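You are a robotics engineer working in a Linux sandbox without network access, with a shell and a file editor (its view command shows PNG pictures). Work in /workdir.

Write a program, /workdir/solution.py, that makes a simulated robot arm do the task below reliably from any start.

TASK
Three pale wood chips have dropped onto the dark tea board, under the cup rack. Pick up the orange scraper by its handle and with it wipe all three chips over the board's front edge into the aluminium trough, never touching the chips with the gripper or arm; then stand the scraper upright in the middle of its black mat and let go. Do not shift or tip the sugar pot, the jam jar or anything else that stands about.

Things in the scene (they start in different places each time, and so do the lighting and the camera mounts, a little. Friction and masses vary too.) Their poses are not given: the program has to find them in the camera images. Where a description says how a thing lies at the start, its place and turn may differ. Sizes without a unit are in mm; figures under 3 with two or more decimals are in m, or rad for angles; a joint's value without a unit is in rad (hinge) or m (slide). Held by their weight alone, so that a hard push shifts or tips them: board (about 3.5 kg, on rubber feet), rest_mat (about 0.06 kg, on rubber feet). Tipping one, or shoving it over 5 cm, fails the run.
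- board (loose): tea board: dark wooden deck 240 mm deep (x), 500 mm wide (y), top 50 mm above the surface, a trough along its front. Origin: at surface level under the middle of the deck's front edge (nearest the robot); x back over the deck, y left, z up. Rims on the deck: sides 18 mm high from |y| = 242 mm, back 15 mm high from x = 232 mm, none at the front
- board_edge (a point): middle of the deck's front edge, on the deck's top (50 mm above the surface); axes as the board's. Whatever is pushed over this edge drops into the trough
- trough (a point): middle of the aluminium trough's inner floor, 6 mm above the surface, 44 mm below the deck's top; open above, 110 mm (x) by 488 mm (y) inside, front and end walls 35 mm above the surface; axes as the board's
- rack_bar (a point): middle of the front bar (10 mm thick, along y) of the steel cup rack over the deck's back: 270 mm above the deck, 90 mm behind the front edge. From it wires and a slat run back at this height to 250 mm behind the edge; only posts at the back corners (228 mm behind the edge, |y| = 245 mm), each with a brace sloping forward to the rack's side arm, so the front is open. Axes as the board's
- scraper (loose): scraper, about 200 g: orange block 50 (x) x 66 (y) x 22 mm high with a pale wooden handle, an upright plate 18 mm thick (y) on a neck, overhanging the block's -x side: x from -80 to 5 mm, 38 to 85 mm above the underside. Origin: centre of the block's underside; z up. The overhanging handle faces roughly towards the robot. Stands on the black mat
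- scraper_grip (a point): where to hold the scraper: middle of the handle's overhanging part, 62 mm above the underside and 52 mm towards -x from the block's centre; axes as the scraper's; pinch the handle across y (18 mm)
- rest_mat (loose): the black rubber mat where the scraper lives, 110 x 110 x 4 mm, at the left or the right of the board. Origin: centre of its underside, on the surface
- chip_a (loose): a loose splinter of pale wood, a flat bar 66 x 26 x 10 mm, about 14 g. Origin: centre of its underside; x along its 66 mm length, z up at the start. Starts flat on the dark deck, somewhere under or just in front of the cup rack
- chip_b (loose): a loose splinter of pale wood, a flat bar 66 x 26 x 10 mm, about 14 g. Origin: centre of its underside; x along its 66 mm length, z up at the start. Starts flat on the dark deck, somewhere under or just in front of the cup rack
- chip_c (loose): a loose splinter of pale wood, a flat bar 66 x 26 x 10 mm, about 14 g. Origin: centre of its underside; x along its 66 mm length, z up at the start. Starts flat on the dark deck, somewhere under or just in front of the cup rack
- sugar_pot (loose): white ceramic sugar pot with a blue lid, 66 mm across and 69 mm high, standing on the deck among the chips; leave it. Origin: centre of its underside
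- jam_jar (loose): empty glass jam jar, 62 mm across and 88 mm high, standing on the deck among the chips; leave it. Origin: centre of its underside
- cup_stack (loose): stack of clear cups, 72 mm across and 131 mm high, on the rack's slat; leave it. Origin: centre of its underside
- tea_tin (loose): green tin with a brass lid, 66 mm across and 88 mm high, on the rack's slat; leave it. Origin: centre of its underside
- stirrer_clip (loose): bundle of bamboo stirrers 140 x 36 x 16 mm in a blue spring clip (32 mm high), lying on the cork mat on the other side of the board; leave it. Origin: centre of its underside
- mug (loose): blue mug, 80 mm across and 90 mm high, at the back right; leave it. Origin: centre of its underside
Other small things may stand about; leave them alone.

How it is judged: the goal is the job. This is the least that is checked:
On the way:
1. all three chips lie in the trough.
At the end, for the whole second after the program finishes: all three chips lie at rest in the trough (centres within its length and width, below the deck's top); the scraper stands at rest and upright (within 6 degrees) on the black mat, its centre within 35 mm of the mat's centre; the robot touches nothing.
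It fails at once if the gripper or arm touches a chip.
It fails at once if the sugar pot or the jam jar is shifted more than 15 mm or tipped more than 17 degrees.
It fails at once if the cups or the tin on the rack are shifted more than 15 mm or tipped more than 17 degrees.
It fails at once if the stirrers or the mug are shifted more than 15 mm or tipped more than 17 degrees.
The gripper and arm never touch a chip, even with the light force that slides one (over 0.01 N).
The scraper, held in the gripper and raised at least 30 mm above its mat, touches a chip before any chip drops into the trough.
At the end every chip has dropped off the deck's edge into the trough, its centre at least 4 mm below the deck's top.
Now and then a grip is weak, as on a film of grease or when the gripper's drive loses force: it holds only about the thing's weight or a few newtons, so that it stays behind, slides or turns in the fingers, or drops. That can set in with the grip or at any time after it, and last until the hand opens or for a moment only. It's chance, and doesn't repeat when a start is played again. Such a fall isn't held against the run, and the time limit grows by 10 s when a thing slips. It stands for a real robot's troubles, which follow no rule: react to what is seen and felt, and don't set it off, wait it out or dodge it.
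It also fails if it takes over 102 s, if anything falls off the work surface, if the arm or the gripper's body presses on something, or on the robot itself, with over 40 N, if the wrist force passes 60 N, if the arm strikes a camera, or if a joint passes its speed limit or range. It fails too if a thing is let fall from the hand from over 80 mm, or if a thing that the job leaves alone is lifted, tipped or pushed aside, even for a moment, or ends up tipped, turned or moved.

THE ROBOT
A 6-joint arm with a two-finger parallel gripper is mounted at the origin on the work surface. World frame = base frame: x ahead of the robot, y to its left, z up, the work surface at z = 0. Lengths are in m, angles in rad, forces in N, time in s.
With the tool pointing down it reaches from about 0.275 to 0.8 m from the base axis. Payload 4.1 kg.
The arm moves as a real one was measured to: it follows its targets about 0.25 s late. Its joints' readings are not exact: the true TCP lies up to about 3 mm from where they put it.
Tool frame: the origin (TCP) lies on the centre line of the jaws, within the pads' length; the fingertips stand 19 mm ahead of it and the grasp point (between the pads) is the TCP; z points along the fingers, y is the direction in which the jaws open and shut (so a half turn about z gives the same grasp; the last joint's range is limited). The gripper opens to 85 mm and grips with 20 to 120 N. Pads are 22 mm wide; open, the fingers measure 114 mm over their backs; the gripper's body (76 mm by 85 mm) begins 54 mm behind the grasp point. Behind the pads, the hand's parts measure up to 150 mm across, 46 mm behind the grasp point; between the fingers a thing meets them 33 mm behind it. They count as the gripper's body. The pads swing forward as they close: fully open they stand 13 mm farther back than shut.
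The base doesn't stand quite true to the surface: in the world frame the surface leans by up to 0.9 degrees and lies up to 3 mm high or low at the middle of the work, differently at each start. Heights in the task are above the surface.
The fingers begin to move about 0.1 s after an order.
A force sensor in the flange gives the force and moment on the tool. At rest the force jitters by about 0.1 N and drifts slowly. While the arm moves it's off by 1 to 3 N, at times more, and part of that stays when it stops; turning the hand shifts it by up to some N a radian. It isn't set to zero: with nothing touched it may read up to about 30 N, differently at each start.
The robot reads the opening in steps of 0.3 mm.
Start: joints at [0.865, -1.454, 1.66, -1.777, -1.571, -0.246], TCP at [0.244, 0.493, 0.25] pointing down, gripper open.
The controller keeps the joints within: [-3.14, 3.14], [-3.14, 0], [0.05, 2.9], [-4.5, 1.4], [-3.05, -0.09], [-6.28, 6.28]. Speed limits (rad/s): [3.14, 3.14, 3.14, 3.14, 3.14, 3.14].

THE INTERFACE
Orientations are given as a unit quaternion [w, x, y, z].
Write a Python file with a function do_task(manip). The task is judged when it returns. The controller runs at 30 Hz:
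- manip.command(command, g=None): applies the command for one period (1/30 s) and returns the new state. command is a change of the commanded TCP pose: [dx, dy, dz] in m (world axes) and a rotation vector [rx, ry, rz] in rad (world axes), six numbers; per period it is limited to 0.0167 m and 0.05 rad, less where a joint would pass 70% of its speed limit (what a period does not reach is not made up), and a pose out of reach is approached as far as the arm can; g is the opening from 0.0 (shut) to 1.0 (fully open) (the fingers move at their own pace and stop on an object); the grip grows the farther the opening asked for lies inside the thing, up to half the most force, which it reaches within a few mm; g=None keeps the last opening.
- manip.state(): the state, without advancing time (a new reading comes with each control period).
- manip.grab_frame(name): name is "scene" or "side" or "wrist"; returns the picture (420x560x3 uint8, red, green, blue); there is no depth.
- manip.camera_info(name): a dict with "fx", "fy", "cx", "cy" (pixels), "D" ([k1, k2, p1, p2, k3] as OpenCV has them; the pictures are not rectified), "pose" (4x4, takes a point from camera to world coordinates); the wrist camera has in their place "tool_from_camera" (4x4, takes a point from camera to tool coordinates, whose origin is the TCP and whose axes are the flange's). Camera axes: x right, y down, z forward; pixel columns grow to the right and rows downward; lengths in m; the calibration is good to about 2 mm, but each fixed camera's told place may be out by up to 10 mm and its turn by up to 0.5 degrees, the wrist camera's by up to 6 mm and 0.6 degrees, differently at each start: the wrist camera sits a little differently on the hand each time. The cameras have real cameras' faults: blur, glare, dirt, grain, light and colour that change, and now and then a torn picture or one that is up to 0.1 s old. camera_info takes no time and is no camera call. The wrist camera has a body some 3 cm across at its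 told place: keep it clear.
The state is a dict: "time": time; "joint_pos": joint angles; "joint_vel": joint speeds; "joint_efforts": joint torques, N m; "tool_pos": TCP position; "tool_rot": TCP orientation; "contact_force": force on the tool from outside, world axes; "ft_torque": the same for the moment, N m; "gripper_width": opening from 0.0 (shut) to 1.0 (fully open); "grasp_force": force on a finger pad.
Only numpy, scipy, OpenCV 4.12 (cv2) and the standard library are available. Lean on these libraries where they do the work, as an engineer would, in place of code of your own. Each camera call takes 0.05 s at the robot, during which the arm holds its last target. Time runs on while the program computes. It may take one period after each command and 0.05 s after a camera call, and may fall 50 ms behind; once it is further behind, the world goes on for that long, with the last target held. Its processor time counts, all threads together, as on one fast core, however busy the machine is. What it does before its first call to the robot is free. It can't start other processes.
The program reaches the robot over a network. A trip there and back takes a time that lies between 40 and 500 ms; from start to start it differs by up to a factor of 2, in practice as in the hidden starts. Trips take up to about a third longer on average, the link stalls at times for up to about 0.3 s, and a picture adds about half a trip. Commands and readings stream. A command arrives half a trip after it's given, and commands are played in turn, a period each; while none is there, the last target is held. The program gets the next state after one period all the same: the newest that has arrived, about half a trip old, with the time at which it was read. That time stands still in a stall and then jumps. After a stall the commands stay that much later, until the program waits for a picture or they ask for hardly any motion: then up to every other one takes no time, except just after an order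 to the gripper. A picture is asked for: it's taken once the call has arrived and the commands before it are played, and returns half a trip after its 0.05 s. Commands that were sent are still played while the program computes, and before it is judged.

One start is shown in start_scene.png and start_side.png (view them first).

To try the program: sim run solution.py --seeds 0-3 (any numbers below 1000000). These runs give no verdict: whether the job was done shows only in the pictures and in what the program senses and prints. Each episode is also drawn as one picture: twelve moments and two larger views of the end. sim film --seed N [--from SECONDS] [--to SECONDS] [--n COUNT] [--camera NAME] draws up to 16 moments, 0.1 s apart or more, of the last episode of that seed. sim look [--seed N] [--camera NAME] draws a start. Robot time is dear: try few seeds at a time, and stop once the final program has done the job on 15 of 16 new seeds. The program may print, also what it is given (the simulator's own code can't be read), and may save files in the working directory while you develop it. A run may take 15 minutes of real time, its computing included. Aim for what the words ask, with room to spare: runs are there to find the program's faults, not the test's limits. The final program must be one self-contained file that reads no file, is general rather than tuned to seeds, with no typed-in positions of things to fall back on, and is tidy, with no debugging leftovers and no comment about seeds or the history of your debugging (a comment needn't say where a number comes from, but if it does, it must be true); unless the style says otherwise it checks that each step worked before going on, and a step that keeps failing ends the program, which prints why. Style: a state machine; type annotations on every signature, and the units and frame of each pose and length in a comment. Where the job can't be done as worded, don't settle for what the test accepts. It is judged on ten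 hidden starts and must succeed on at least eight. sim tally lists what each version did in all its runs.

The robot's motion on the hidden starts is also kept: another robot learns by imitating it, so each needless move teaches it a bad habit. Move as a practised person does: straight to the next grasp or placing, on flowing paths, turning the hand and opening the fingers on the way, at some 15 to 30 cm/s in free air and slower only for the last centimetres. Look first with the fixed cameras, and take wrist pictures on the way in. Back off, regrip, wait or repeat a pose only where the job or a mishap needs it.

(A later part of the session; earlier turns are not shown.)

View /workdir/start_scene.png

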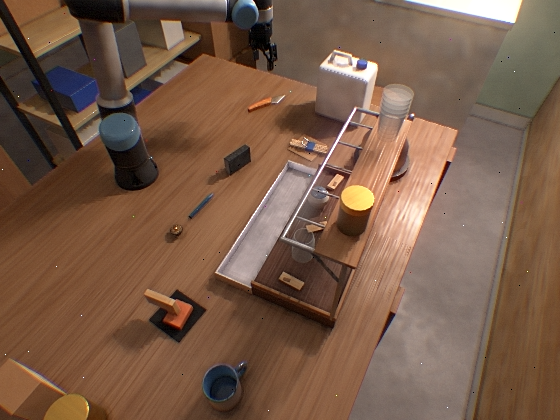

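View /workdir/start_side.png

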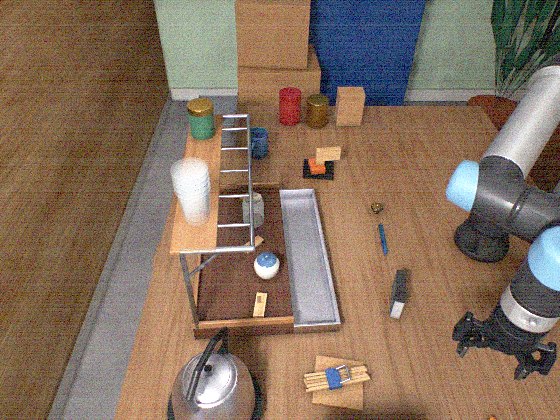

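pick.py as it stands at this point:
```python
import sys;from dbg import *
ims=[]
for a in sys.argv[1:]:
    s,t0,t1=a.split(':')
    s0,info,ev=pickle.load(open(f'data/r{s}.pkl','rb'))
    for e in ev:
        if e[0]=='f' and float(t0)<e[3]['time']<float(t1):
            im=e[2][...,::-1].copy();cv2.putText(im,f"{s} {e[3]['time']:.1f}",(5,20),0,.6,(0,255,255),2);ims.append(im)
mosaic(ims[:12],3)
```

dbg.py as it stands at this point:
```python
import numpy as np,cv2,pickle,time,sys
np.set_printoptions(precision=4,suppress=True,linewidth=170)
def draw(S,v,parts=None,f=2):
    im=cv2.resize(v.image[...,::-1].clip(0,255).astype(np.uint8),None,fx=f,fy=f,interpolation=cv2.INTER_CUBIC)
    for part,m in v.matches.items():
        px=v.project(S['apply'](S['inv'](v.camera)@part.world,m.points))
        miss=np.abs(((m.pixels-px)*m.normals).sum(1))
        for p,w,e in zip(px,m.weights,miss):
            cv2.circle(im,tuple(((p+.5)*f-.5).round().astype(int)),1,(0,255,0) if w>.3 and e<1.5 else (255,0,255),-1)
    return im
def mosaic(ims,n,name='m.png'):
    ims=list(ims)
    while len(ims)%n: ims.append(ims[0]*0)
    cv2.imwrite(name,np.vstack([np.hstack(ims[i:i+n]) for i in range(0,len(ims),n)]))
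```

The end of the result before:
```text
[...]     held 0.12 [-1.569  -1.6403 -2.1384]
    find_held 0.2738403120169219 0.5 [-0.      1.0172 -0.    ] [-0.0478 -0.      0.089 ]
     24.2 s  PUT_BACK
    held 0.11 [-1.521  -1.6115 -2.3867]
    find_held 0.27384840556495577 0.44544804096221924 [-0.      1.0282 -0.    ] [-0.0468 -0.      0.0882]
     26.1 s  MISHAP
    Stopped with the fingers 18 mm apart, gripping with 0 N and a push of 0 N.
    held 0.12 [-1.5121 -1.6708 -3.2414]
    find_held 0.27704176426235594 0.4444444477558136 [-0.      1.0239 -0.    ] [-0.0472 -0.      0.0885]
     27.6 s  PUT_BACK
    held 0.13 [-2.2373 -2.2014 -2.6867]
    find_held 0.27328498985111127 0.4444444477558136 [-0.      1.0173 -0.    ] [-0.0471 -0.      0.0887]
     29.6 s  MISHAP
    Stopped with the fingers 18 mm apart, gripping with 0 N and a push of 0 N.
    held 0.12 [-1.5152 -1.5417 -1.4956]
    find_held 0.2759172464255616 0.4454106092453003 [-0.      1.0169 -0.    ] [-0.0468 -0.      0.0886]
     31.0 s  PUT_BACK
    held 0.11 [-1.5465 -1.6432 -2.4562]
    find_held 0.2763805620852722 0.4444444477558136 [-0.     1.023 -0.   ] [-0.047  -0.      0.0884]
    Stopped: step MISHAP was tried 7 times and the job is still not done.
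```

```bash
cd /workdir; for s in 15 17 18 19; do cp data/r$s.pkl data/r20$s.pkl; done; python3 pick.py 19:7:12 17:20:23.2 18:25.2:25.7; cat > fl.py <<'E'
import sys;from dbg import *
s,t0,t1=sys.argv[1],float(sys.argv[2]),float(sys.argv[3]);st=int(sys.argv[4]) if len(sys.argv)>4 else 2
s0,info,ev=pickle.load(open(f'data/r{s}.pkl','rb'))
for e in [e for e in ev if e[0]=='c' and t0<e[3]['time']<t1][::st]:
    s=e[3];print(round(s['time'],2),(s['tool_pos']*1000).round(1),round(s['gripper_width']*85,1),round(s['grasp_force']),s['contact_force'].round(1),s['ft_torque'].round(2))
E
python3 fl.py 17 21.9 23.3; echo; python3 fl.py 17 9.3 10.4;echo; python3 fl.py 18 22.4 24.8; python3 - <<'E'
from dbg import *
for s in (10,11,12,13,14,15,16,17,18):
    s0,info,ev=pickle.load(open(f'data/r{s}.pkl','rb'));S=[e[3] for e in ev if e[0]=='c'];F=np.array([x['contact_force'] for x in S])
    d=np.linalg.norm(F[12:]-F[:-12],axis=1);out=[]
    for k in range(3):
        i=np.argmax(d);out.append((round(S[i+12]['time'],1),round(d[i],1),(F[i+12]-F[i]).round().tolist(),round(S[i+12]['tool_pos'][2],3)));d[max(0,i-25):i+25]=0
    print(s,*[tuple(map(lambda v: v if isinstance(v,list) else float(v),o)) for o in out])
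E
```

View /workdir/m.png

```text
21.91 [604.5 -24.1 138.6] 17.2 63 [11.7  2.2 -4.3] [0.08 1.48 0.47]
21.98 [619.3 -24.4 138.2] 17.2 63 [13.3  1.  -4.4] [0.08 1.45 0.47]
22.04 [630.1 -24.7 137.9] 17.2 63 [12.4  1.2 -4.1] [0.06 1.43 0.43]
22.1 [640.  -24.9 137.7] 17.2 63 [13.5  0.4 -4. ] [0.09 1.38 0.44]
22.17 [649.7 -25.  137.4] 17.2 63 [13.6  1.6 -4.5] [0.08 1.4  0.46]
22.23 [656.9 -25.1 137.1] 17.2 63 [13.2  0.1 -4.5] [0.08 1.39 0.44]
22.31 [664.7 -25.2 136.1] 17.2 63 [12.5  0.1 -3.4] [0.08 1.36 0.44]
22.38 [669.  -25.3 134.5] 17.2 63 [12.5  0.9 -3.6] [0.05 1.4  0.43]
22.44 [671.7 -25.3 132.4] 17.2 63 [13.2  0.2 -3.5] [0.07 1.42 0.46]
22.48 [672.7 -25.3 131.1] 17.2 63 [13.3  0.5 -3. ] [0.06 1.44 0.44]
22.54 [673.9 -25.2 128.4] 17.2 63 [13.3 -0.3 -2.9] [0.07 1.46 0.48]
22.63 [674.6 -25.3 126.1] 17.2 65 [10.9  0.2 10.6] [ 0.26 -0.87  0.43]
22.69 [673.7 -25.3 125.1] 17.2 65 [13.2  0.4  8.5] [ 0.14 -1.17  0.35]
22.76 [671.  -25.2 123.5] 17.2 64 [15.8  0.8  6.5] [ 0.21 -0.94  0.45]
23.17 [666.  -25.1 125.6] 17.2 63 [13.   0.2 -3.5] [0.09 1.42 0.46]
23.23 [668.8 -25.2 126.7] 17.2 63 [13.4  0.5 -3.3] [0.07 1.43 0.45]
23.29 [670.5 -25.2 127.3] 17.2 63 [13.4  0.9 -3.8] [0.07 1.44 0.45]

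9.32 [583.9  94.1 138.9] 17.2 58 [13.6  1.  -4.4] [0.08 1.46 0.46]
9.38 [595.3  93.8 138.6] 17.2 58 [13.5  0.6 -3.3] [0.07 1.45 0.46]
9.44 [607.5  93.5 138.2] 17.2 58 [13.  -0.7 -4. ] [0.11 1.38 0.45]
9.48 [614.5  93.3 138. ] 17.2 58 [13.2 -0.  -3.7] [0.09 1.39 0.45]
9.58 [628.7  93.  137.5] 17.2 58 [12.7  0.2 -3.4] [0.1  1.38 0.45]
9.66 [636.9  92.8 136.9] 17.2 58 [12.9 -0.3 -4. ] [0.1  1.36 0.46]
9.71 [641.1  92.7 136.1] 17.2 58 [12.9 -0.  -3.7] [0.12 1.36 0.47]
9.79 [645.8  92.6 133.9] 17.2 58 [13.1  0.3 -3.6] [0.07 1.41 0.45]
9.85 [647.9  92.6 131.9] 17.2 58 [13.4  0.2 -3. ] [0.07 1.43 0.46]
9.91 [649.2  92.6 129.5] 17.2 58 [13.   0.2 -3. ] [0.06 1.43 0.44]
9.98 [649.9  92.6 126.5] 17.2 58 [13.1  0.4 -3.2] [0.05 1.45 0.45]
10.05 [649.1  92.6 124. ] 17.2 58 [13.1  0.9 -3.6] [0.09 1.44 0.47]
10.12 [647.1  92.7 122.3] 17.2 58 [13.   1.  -3.8] [0.06 1.45 0.46]
10.18 [643.9  92.8 121.2] 17.2 58 [12.3  0.6 -3.9] [0.1  1.42 0.45]
10.23 [640.6  92.9 120.6] 17.2 58 [13.8  0.4 -3.2] [0.08 1.45 0.48]
10.32 [633.6  93.1 120. ] 17.2 58 [13.   0.8 -4.1] [0.07 1.42 0.46]
10.38 [626.5  93.2 119.8] 17.2 58 [13.  -0.2 -3.2] [0.05 1.44 0.45]

22.89 [468.1 -64.9 146.1] 17.2 63 [ 0.1 -6.3 -1.2] [0.01 1.25 0.09]
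22.96 [468.1 -64.9 146.1] 17.2 63 [-0.1 -6.6 -1.1] [0.01 1.26 0.1 ]
23.03 [468.1 -64.8 146.1] 17.2 63 [ 0.  -6.5 -1.3] [0.01 1.25 0.11]
23.09 [468.1 -64.8 146.1] 17.2 63 [ 0.2 -6.2 -1.3] [0.   1.25 0.1 ]
23.18 [468.1 -64.8 146.1] 17.2 63 [-0.1 -6.5 -1.2] [-0.    1.25  0.1 ]
23.23 [468.1 -64.7 146.1] 17.2 63 [-0.1 -6.6 -1.5] [-0.03  1.24  0.08]
23.3 [468.1 -63.6 146.1] 17.2 63 [ 0.  -7.1 -1.6] [-0.06  1.25  0.04]
23.35 [468.1 -61.5 146. ] 17.2 63 [ 0.1 -7.  -1. ] [-0.09  1.26  0.02]
23.44 [468.3 -53.3 145.8] 17.2 63 [-0.3 -8.2 -1.1] [-0.12  1.26 -0.01]
23.49 [468.5 -46.  145.5] 17.2 59 [-1.7 -7.1  0.5] [-0.09  1.28  0.02]
23.57 [468.9 -30.1 145. ] 17.2 59 [ 1.2 -7.4  1. ] [-0.07  1.25  0.03]
23.64 [469.2 -14.9 144.5] 17.2 59 [-0.2 -7.   0.4] [-0.05  1.24  0.07]
23.67 [469.3  -8.9 144.3] 17.2 59 [ 0.1 -6.2  0.8] [-0.03  1.25  0.06]
23.77 [469.7  16.6 143.6] 17.5 59 [ 1.  -8.9  0.2] [0.01 1.28 0.08]
23.83 [470.   34.4 143.2] 17.8 59 [-0.  -7.4  0. ] [-0.01  0.95  0.09]
23.91 [470.2  54.7 142.7] 17.8 59 [-0.2 -7.1 -1.6] [-0.    0.99  0.1 ]
23.96 [470.4  68.4 142.4] 17.8 59 [ 0.5 -7.3 -2.7] [-0.02  1.    0.09]
24.04 [470.6  91.4 141.9] 17.8 59 [ 1.4 -7.8 -0.1] [-0.11  0.97  0.03]
24.1 [470.7 107.5 141.5] 17.8 59 [-0.  -7.2  1.5] [0.08 0.99 0.12]
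24.16 [470.8 123.7 141.1] 17.8 59 [ 1.1 -6.9  1.6] [-0.04  1.04  0.06]
24.23 [470.9 142.2 140.6] 17.8 59 [ 1.  -5.7  1. ] [-0.01  1.04  0.08]
24.31 [471.1 165.4 140.1] 17.8 59 [-1.8 -7.2  1. ] [-0.06  0.96  0.07]
24.37 [471.2 181.6 139.8] 17.8 59 [-0.3 -5.6 -1.1] [-0.1   0.92  0.05]
24.43 [471.4 200.2 139.4] 17.8 59 [ 0.7 -6.7  0.1] [-0.09  0.9   0.05]
24.51 [471.5 221.2 138.9] 17.8 59 [-0.3 -8.2  0.7] [-0.11  0.85  0.02]
24.57 [472.5 236.7 139.7] 18.2 59 [  1.  -21.6  22.2] [-4.72 -2.67 -2.47]
24.64 [472.2 257.5 138.5] 18.2 59 [ -0.9 -14.7   3.8] [-2.67  0.62 -1.44]
24.71 [472.1 276.6 137.7] 17.8 59 [ 0.4 -9.7  1.4] [-0.48  0.84 -0.21]
24.77 [472.  295.8 137.2] 17.8 59 [ 0.2 -5.3  3.3] [0.02 0.93 0.11]
10 (24.9, 16.0, [-6.0, 3.0, 14.0], 0.07) (7.7, 10.1, [4.0, -3.0, -9.0], 0.081) (23.3, 4.2, [1.0, -3.0, 2.0], 0.136)
11 (24.5, 10.9, [-5.0, -1.0, 10.0], 0.065) (5.8, 9.2, [3.0, -0.0, -9.0], 0.076) (21.9, 5.2, [-0.0, 5.0, 0.0], 0.14)
12 (25.1, 9.1, [-4.0, 2.0, 8.0], 0.071) (7.7, 8.8, [2.0, -2.0, -8.0], 0.078) (21.1, 4.1, [-3.0, 2.0, -1.0], 0.13)
13 (7.7, 8.1, [3.0, -2.0, -7.0], 0.072) (26.8, 8.0, [-4.0, 1.0, 7.0], 0.069) (3.1, 4.8, [-5.0, 1.0, 1.0], 0.201)
14 (33.2, 14.4, [-4.0, -3.0, 13.0], 0.067) (14.4, 8.3, [3.0, 2.0, -8.0], 0.072) (5.6, 6.9, [3.0, 1.0, -6.0], 0.069)
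15 (33.7, 24.1, [-11.0, -5.0, 21.0], 0.071) (6.0, 10.7, [5.0, 1.0, -10.0], 0.073) (21.6, 8.1, [-0.0, 5.0, 6.0], 0.112)
16 (7.6, 10.8, [3.0, -2.0, -10.0], 0.083) (25.2, 8.5, [1.0, -0.0, -8.0], 0.082) (3.2, 4.9, [-3.0, -2.0, 3.0], 0.198)
17 (35.6, 25.4, [-9.0, -3.0, 23.0], 0.081) (22.6, 15.2, [-2.0, 0.0, 15.0], 0.126) (19.8, 8.2, [2.0, -0.0, -8.0], 0.091)
18 (25.0, 27.9, [-1.0, 19.0, -21.0], 0.136) (5.9, 8.3, [2.0, 1.0, -8.0], 0.077) (2.5, 4.6, [4.0, 1.0, 1.0], 0.189)
```

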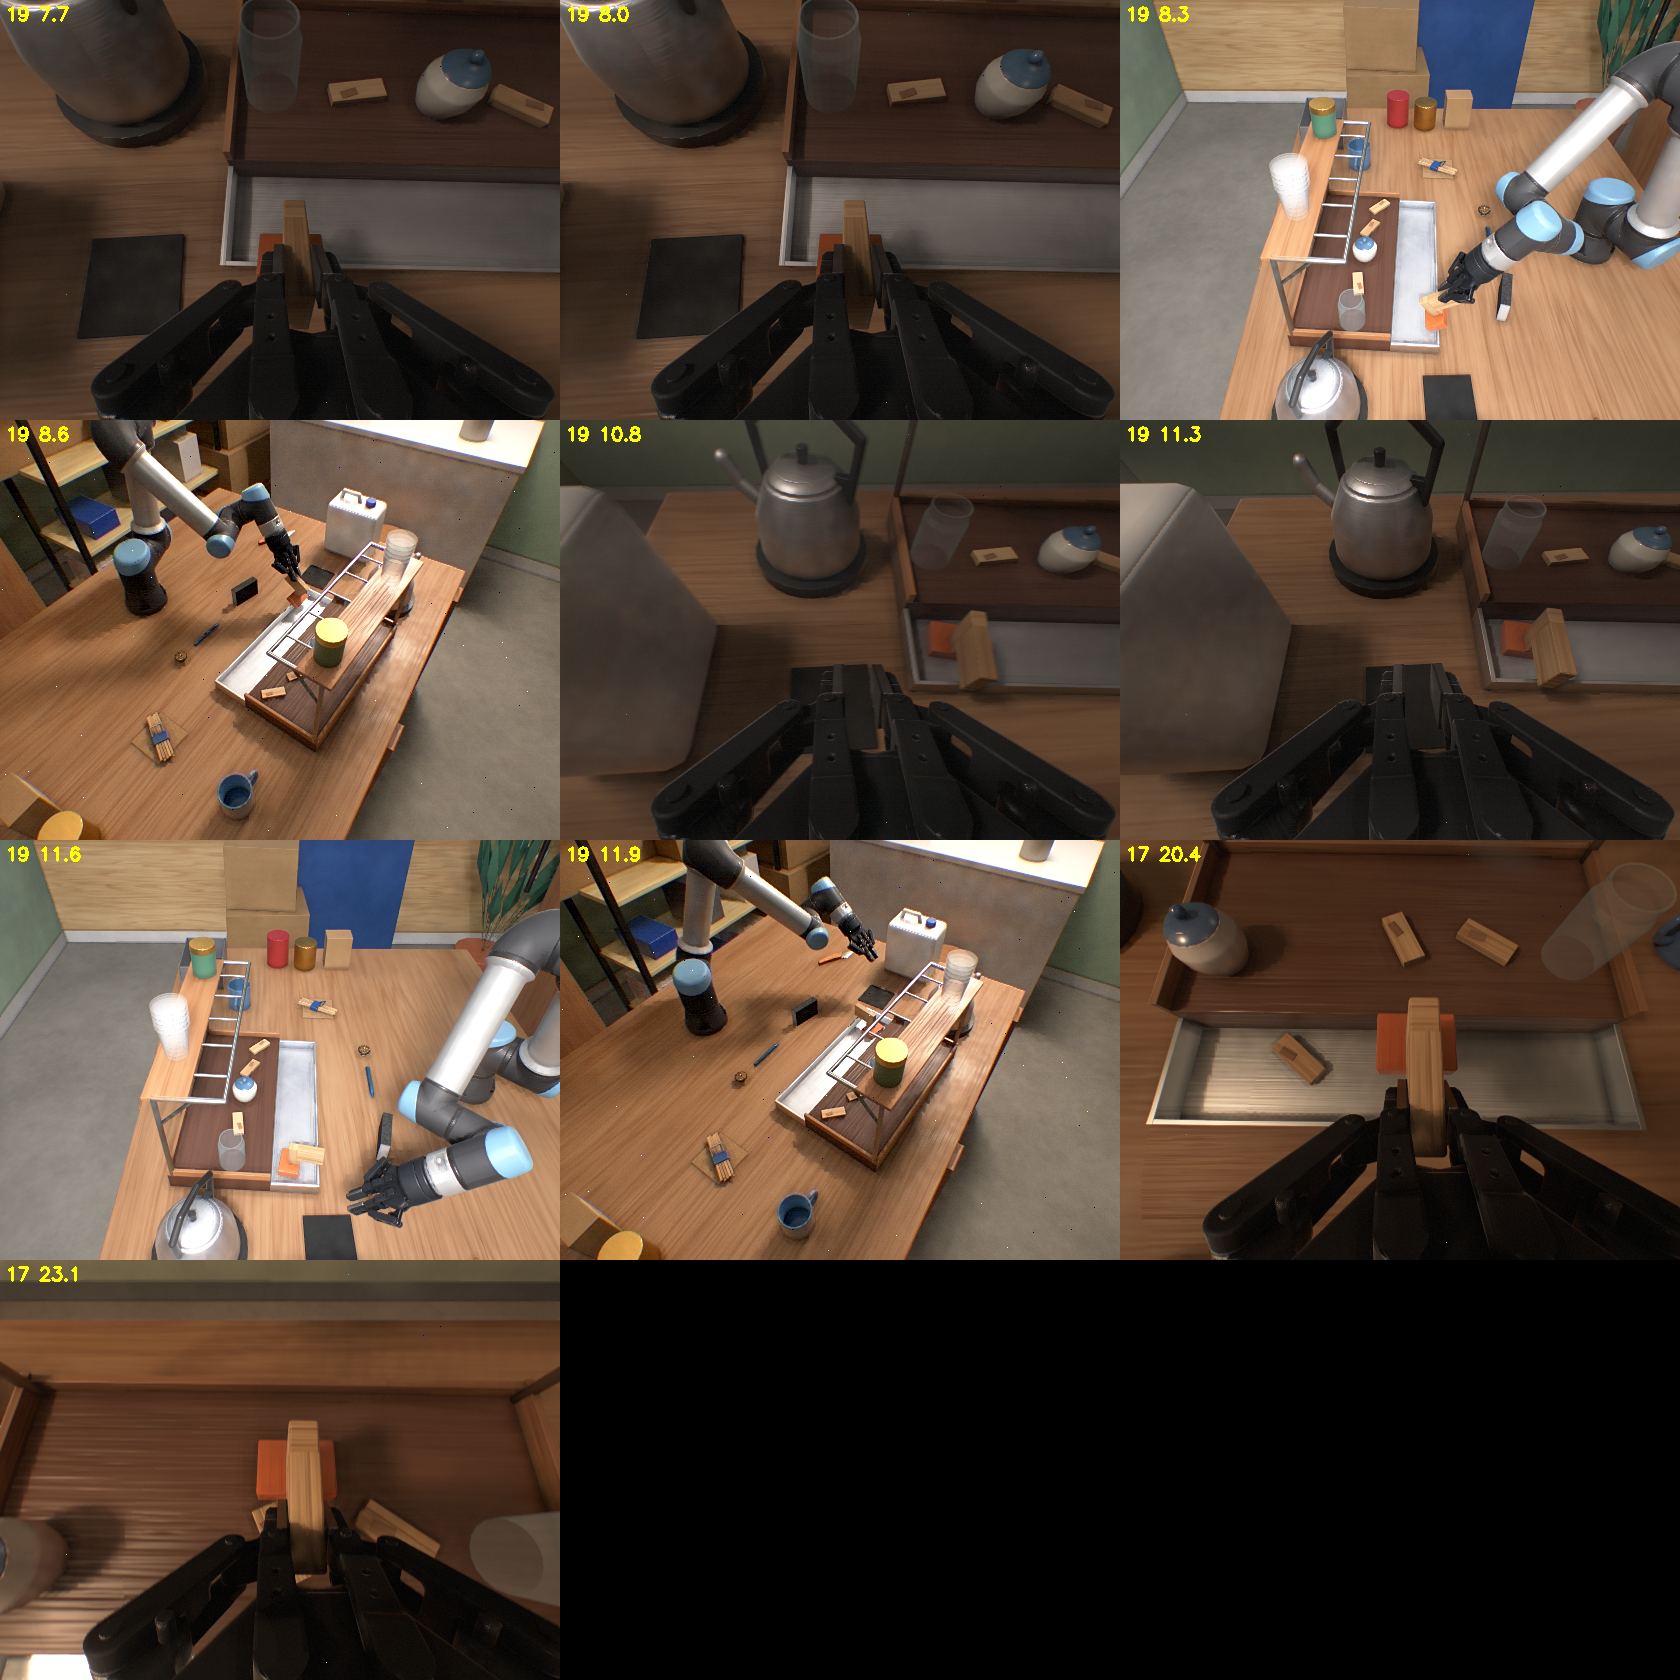

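```bash
cd /workdir; sed -n '/^seed 17:/,/^seed 18:/p' all.txt | awk '!/cand/ || $3>0.15' | head -70; python3 fl.py 4 14.2 15.2 3;  python3 fl.py 17 20.3 21.9 4
```

```text
seed 17: ran (38.9 s, 3.15 s of it while the program computed)
  peaks (forces smoothed over 0.04 s; joint_speed as a share of its limit): {'wrist_N': 21.77, 'joint_speed': 0.29}
  printed:
    KEY f5727e
      0.0 s  SURVEY
    board [0.98591548204422, 1.0]
    mat 0.9180328249931335 [1.0, 1.0]
       cand 0.35 0.49 [  88. -103.]
       cand 0.32 0.47 [64. 98.]
       cand 0.26 0.47 [92. -5.]
      0.8 s  REACH
    standing 0.894538402557373
    fits (0.94, 0.9)
      3.7 s  GRASP
      5.4 s  CARRY
      7.2 s  INSPECT
    held 0.85 [ 0.0272 -0.8778 -5.4988]
    fits (0.94, 0.9)
       cand 0.56 0.56 [89. -6.]
       cand 0.52 0.51 [63. 96.]
       cand 0.5 0.51 [  84. -103.]
    deck [0.66 0.92 0.94 0.94 0.81 1.  ]
      8.0 s  WIPE
    gaps [0.0277 0.0117] 0.14 0.104
    FAULT on 11.1667
     11.6 s  MISHAP
    Stopped with the fingers 18 mm apart, gripping with 0 N and a push of 2 N.
    held 0.21 [-3.8089 -1.6277 -1.8222]
    fits (0.37, 0.23)
    find_held 0.5893944969138588 0.9078801274299622 [ 0.      0.5313 -0.    ] [-0.0791 -0.      0.0983]
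     14.8 s  RETRIEVE
    find_loose 0.8117970407250386 [-0.0707 -0.0106 -0.0429] [-0.0044 -0.0113  0.0166]
    options (np.float64(0.0078000000000000005), 0.02155441015821191, np.float64(0.5799999999999997))
     17.5 s  GRASP
     19.1 s  CARRY
     19.9 s  INSPECT
    held 0.86 [ 0.026  -1.1233  0.6363]
    fits (0.93, 0.9)
       cand 0.53 0.56 [98. -2.]
       cand 0.47 0.49 [  93. -102.]
    deck [0.78 0.69 1.   0.79 0.93]
       trough 1616 [-0.0359  0.1219 -0.044 ]
     20.4 s  WIPE
    gaps [0.1182 0.0118] 0.168 -0.013
     22.7 s  MISHAP
    Stopped with the fingers 17 mm apart, gripping with 65 N and a push of 15 N.
    held 0.88 [-4.7043 -3.4114 -4.0485]
    fits (0.92, 0.89)
     23.1 s  CARRY
     25.2 s  INSPECT
    held 0.8 [-1.369  -0.9906 -1.6036]
    fits (0.88, 0.84)
       cand 0.49 0.52 [  88. -100.]
    deck [0.74 1.   0.85 0.94]
       trough 1600 [-0.036  0.122 -0.044]
     25.7 s  CARRY
     26.7 s  INSPECT
    held 0.81 [-0.9393 -0.9417 -2.3935]
    fits (0.9, 0.87)
       cand 0.46 0.49 [  93. -100.]
    deck [0.78 0.92 0.71 0.96]
       trough 1648 [-0.0372  0.0118 -0.044 ]
       trough 1600 [-0.036  0.122 -0.044]
     27.2 s  WIPE
    gaps [0.0316 0.0082] 0.16 -0.1
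     31.4 s  INSPECT
    held 0.8 [-1.1387 -1.054  -0.1163]
    fits (0.87, 0.85)
    deck [0.67 0.88 1.  ]
       trough 1744 [-0.0381  0.0119 -0.044 ]
14.22 [ 662.6 -162.3  118.5] 17.2 58 [-9.4  4.  -6.7] [ 0.23  1.57 -0.04]
14.32 [ 662.6 -162.3  118. ] 17.2 58 [-9.9  3.7 -6.9] [ 0.23  1.58 -0.04]
14.42 [ 662.6 -162.3  117.6] 17.2 58 [-9.5  4.1 -6.7] [ 0.24  1.57 -0.04]
14.53 [ 662.6 -162.3  117.1] 17.2 58 [-9.6  4.  -6.3] [ 0.23  1.57 -0.04]
14.62 [ 662.6 -162.3  116.7] 17.2 58 [-9.6  3.8 -6. ] [ 0.22  1.57 -0.04]
14.72 [ 662.6 -162.3  116.2] 17.2 58 [-9.7  3.8 -6.6] [ 0.22  1.56 -0.04]
14.82 [ 662.6 -162.3  115.8] 17.2 58 [-9.5  3.3 -6.4] [ 0.22  1.57 -0.04]
14.89 [ 662.6 -162.3  115.5] 17.2 58 [-9.7  3.5 -7. ] [ 0.22  1.57 -0.05]
15.02 [ 662.6 -162.3  114.9] 17.2 58 [-9.8  2.9 -6.8] [ 0.21  1.57 -0.04]
15.12 [ 662.7 -162.3  114.7] 17.2 59 [-10.4   3.3  -3.8] [ 0.27  1.26 -0.02]
20.69 [466.2 -20.7 144.9] 17.2 63 [13.1  1.  -3.7] [0.07 1.47 0.45]
20.82 [466.3 -20.7 144.9] 17.2 63 [13.   1.1 -3.8] [0.07 1.47 0.44]
20.98 [466.6 -20.8 144.9] 17.2 63 [12.5  1.1 -3.9] [0.06 1.49 0.43]
21.11 [470.2 -20.8 144.5] 17.2 63 [12.6 -0.6 -3.5] [0.08 1.58 0.48]
21.24 [483.1 -20.9 143.1] 17.2 63 [11.9  0.8 -3.9] [0.08 1.51 0.44]
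21.35 [498.4 -21.2 141.8] 17.2 63 [11.9  0.5 -2.7] [0.08 1.53 0.45]
21.51 [526.  -22.  140.6] 17.2 63 [12.5  1.1 -4.6] [0.07 1.5  0.45]
21.64 [551.6 -22.7 139.9] 17.2 63 [12.6  0.7 -3.3] [0.06 1.49 0.45]
21.74 [571.3 -23.2 139.4] 17.2 63 [11.5  0.7 -4.6] [0.08 1.48 0.47]
```

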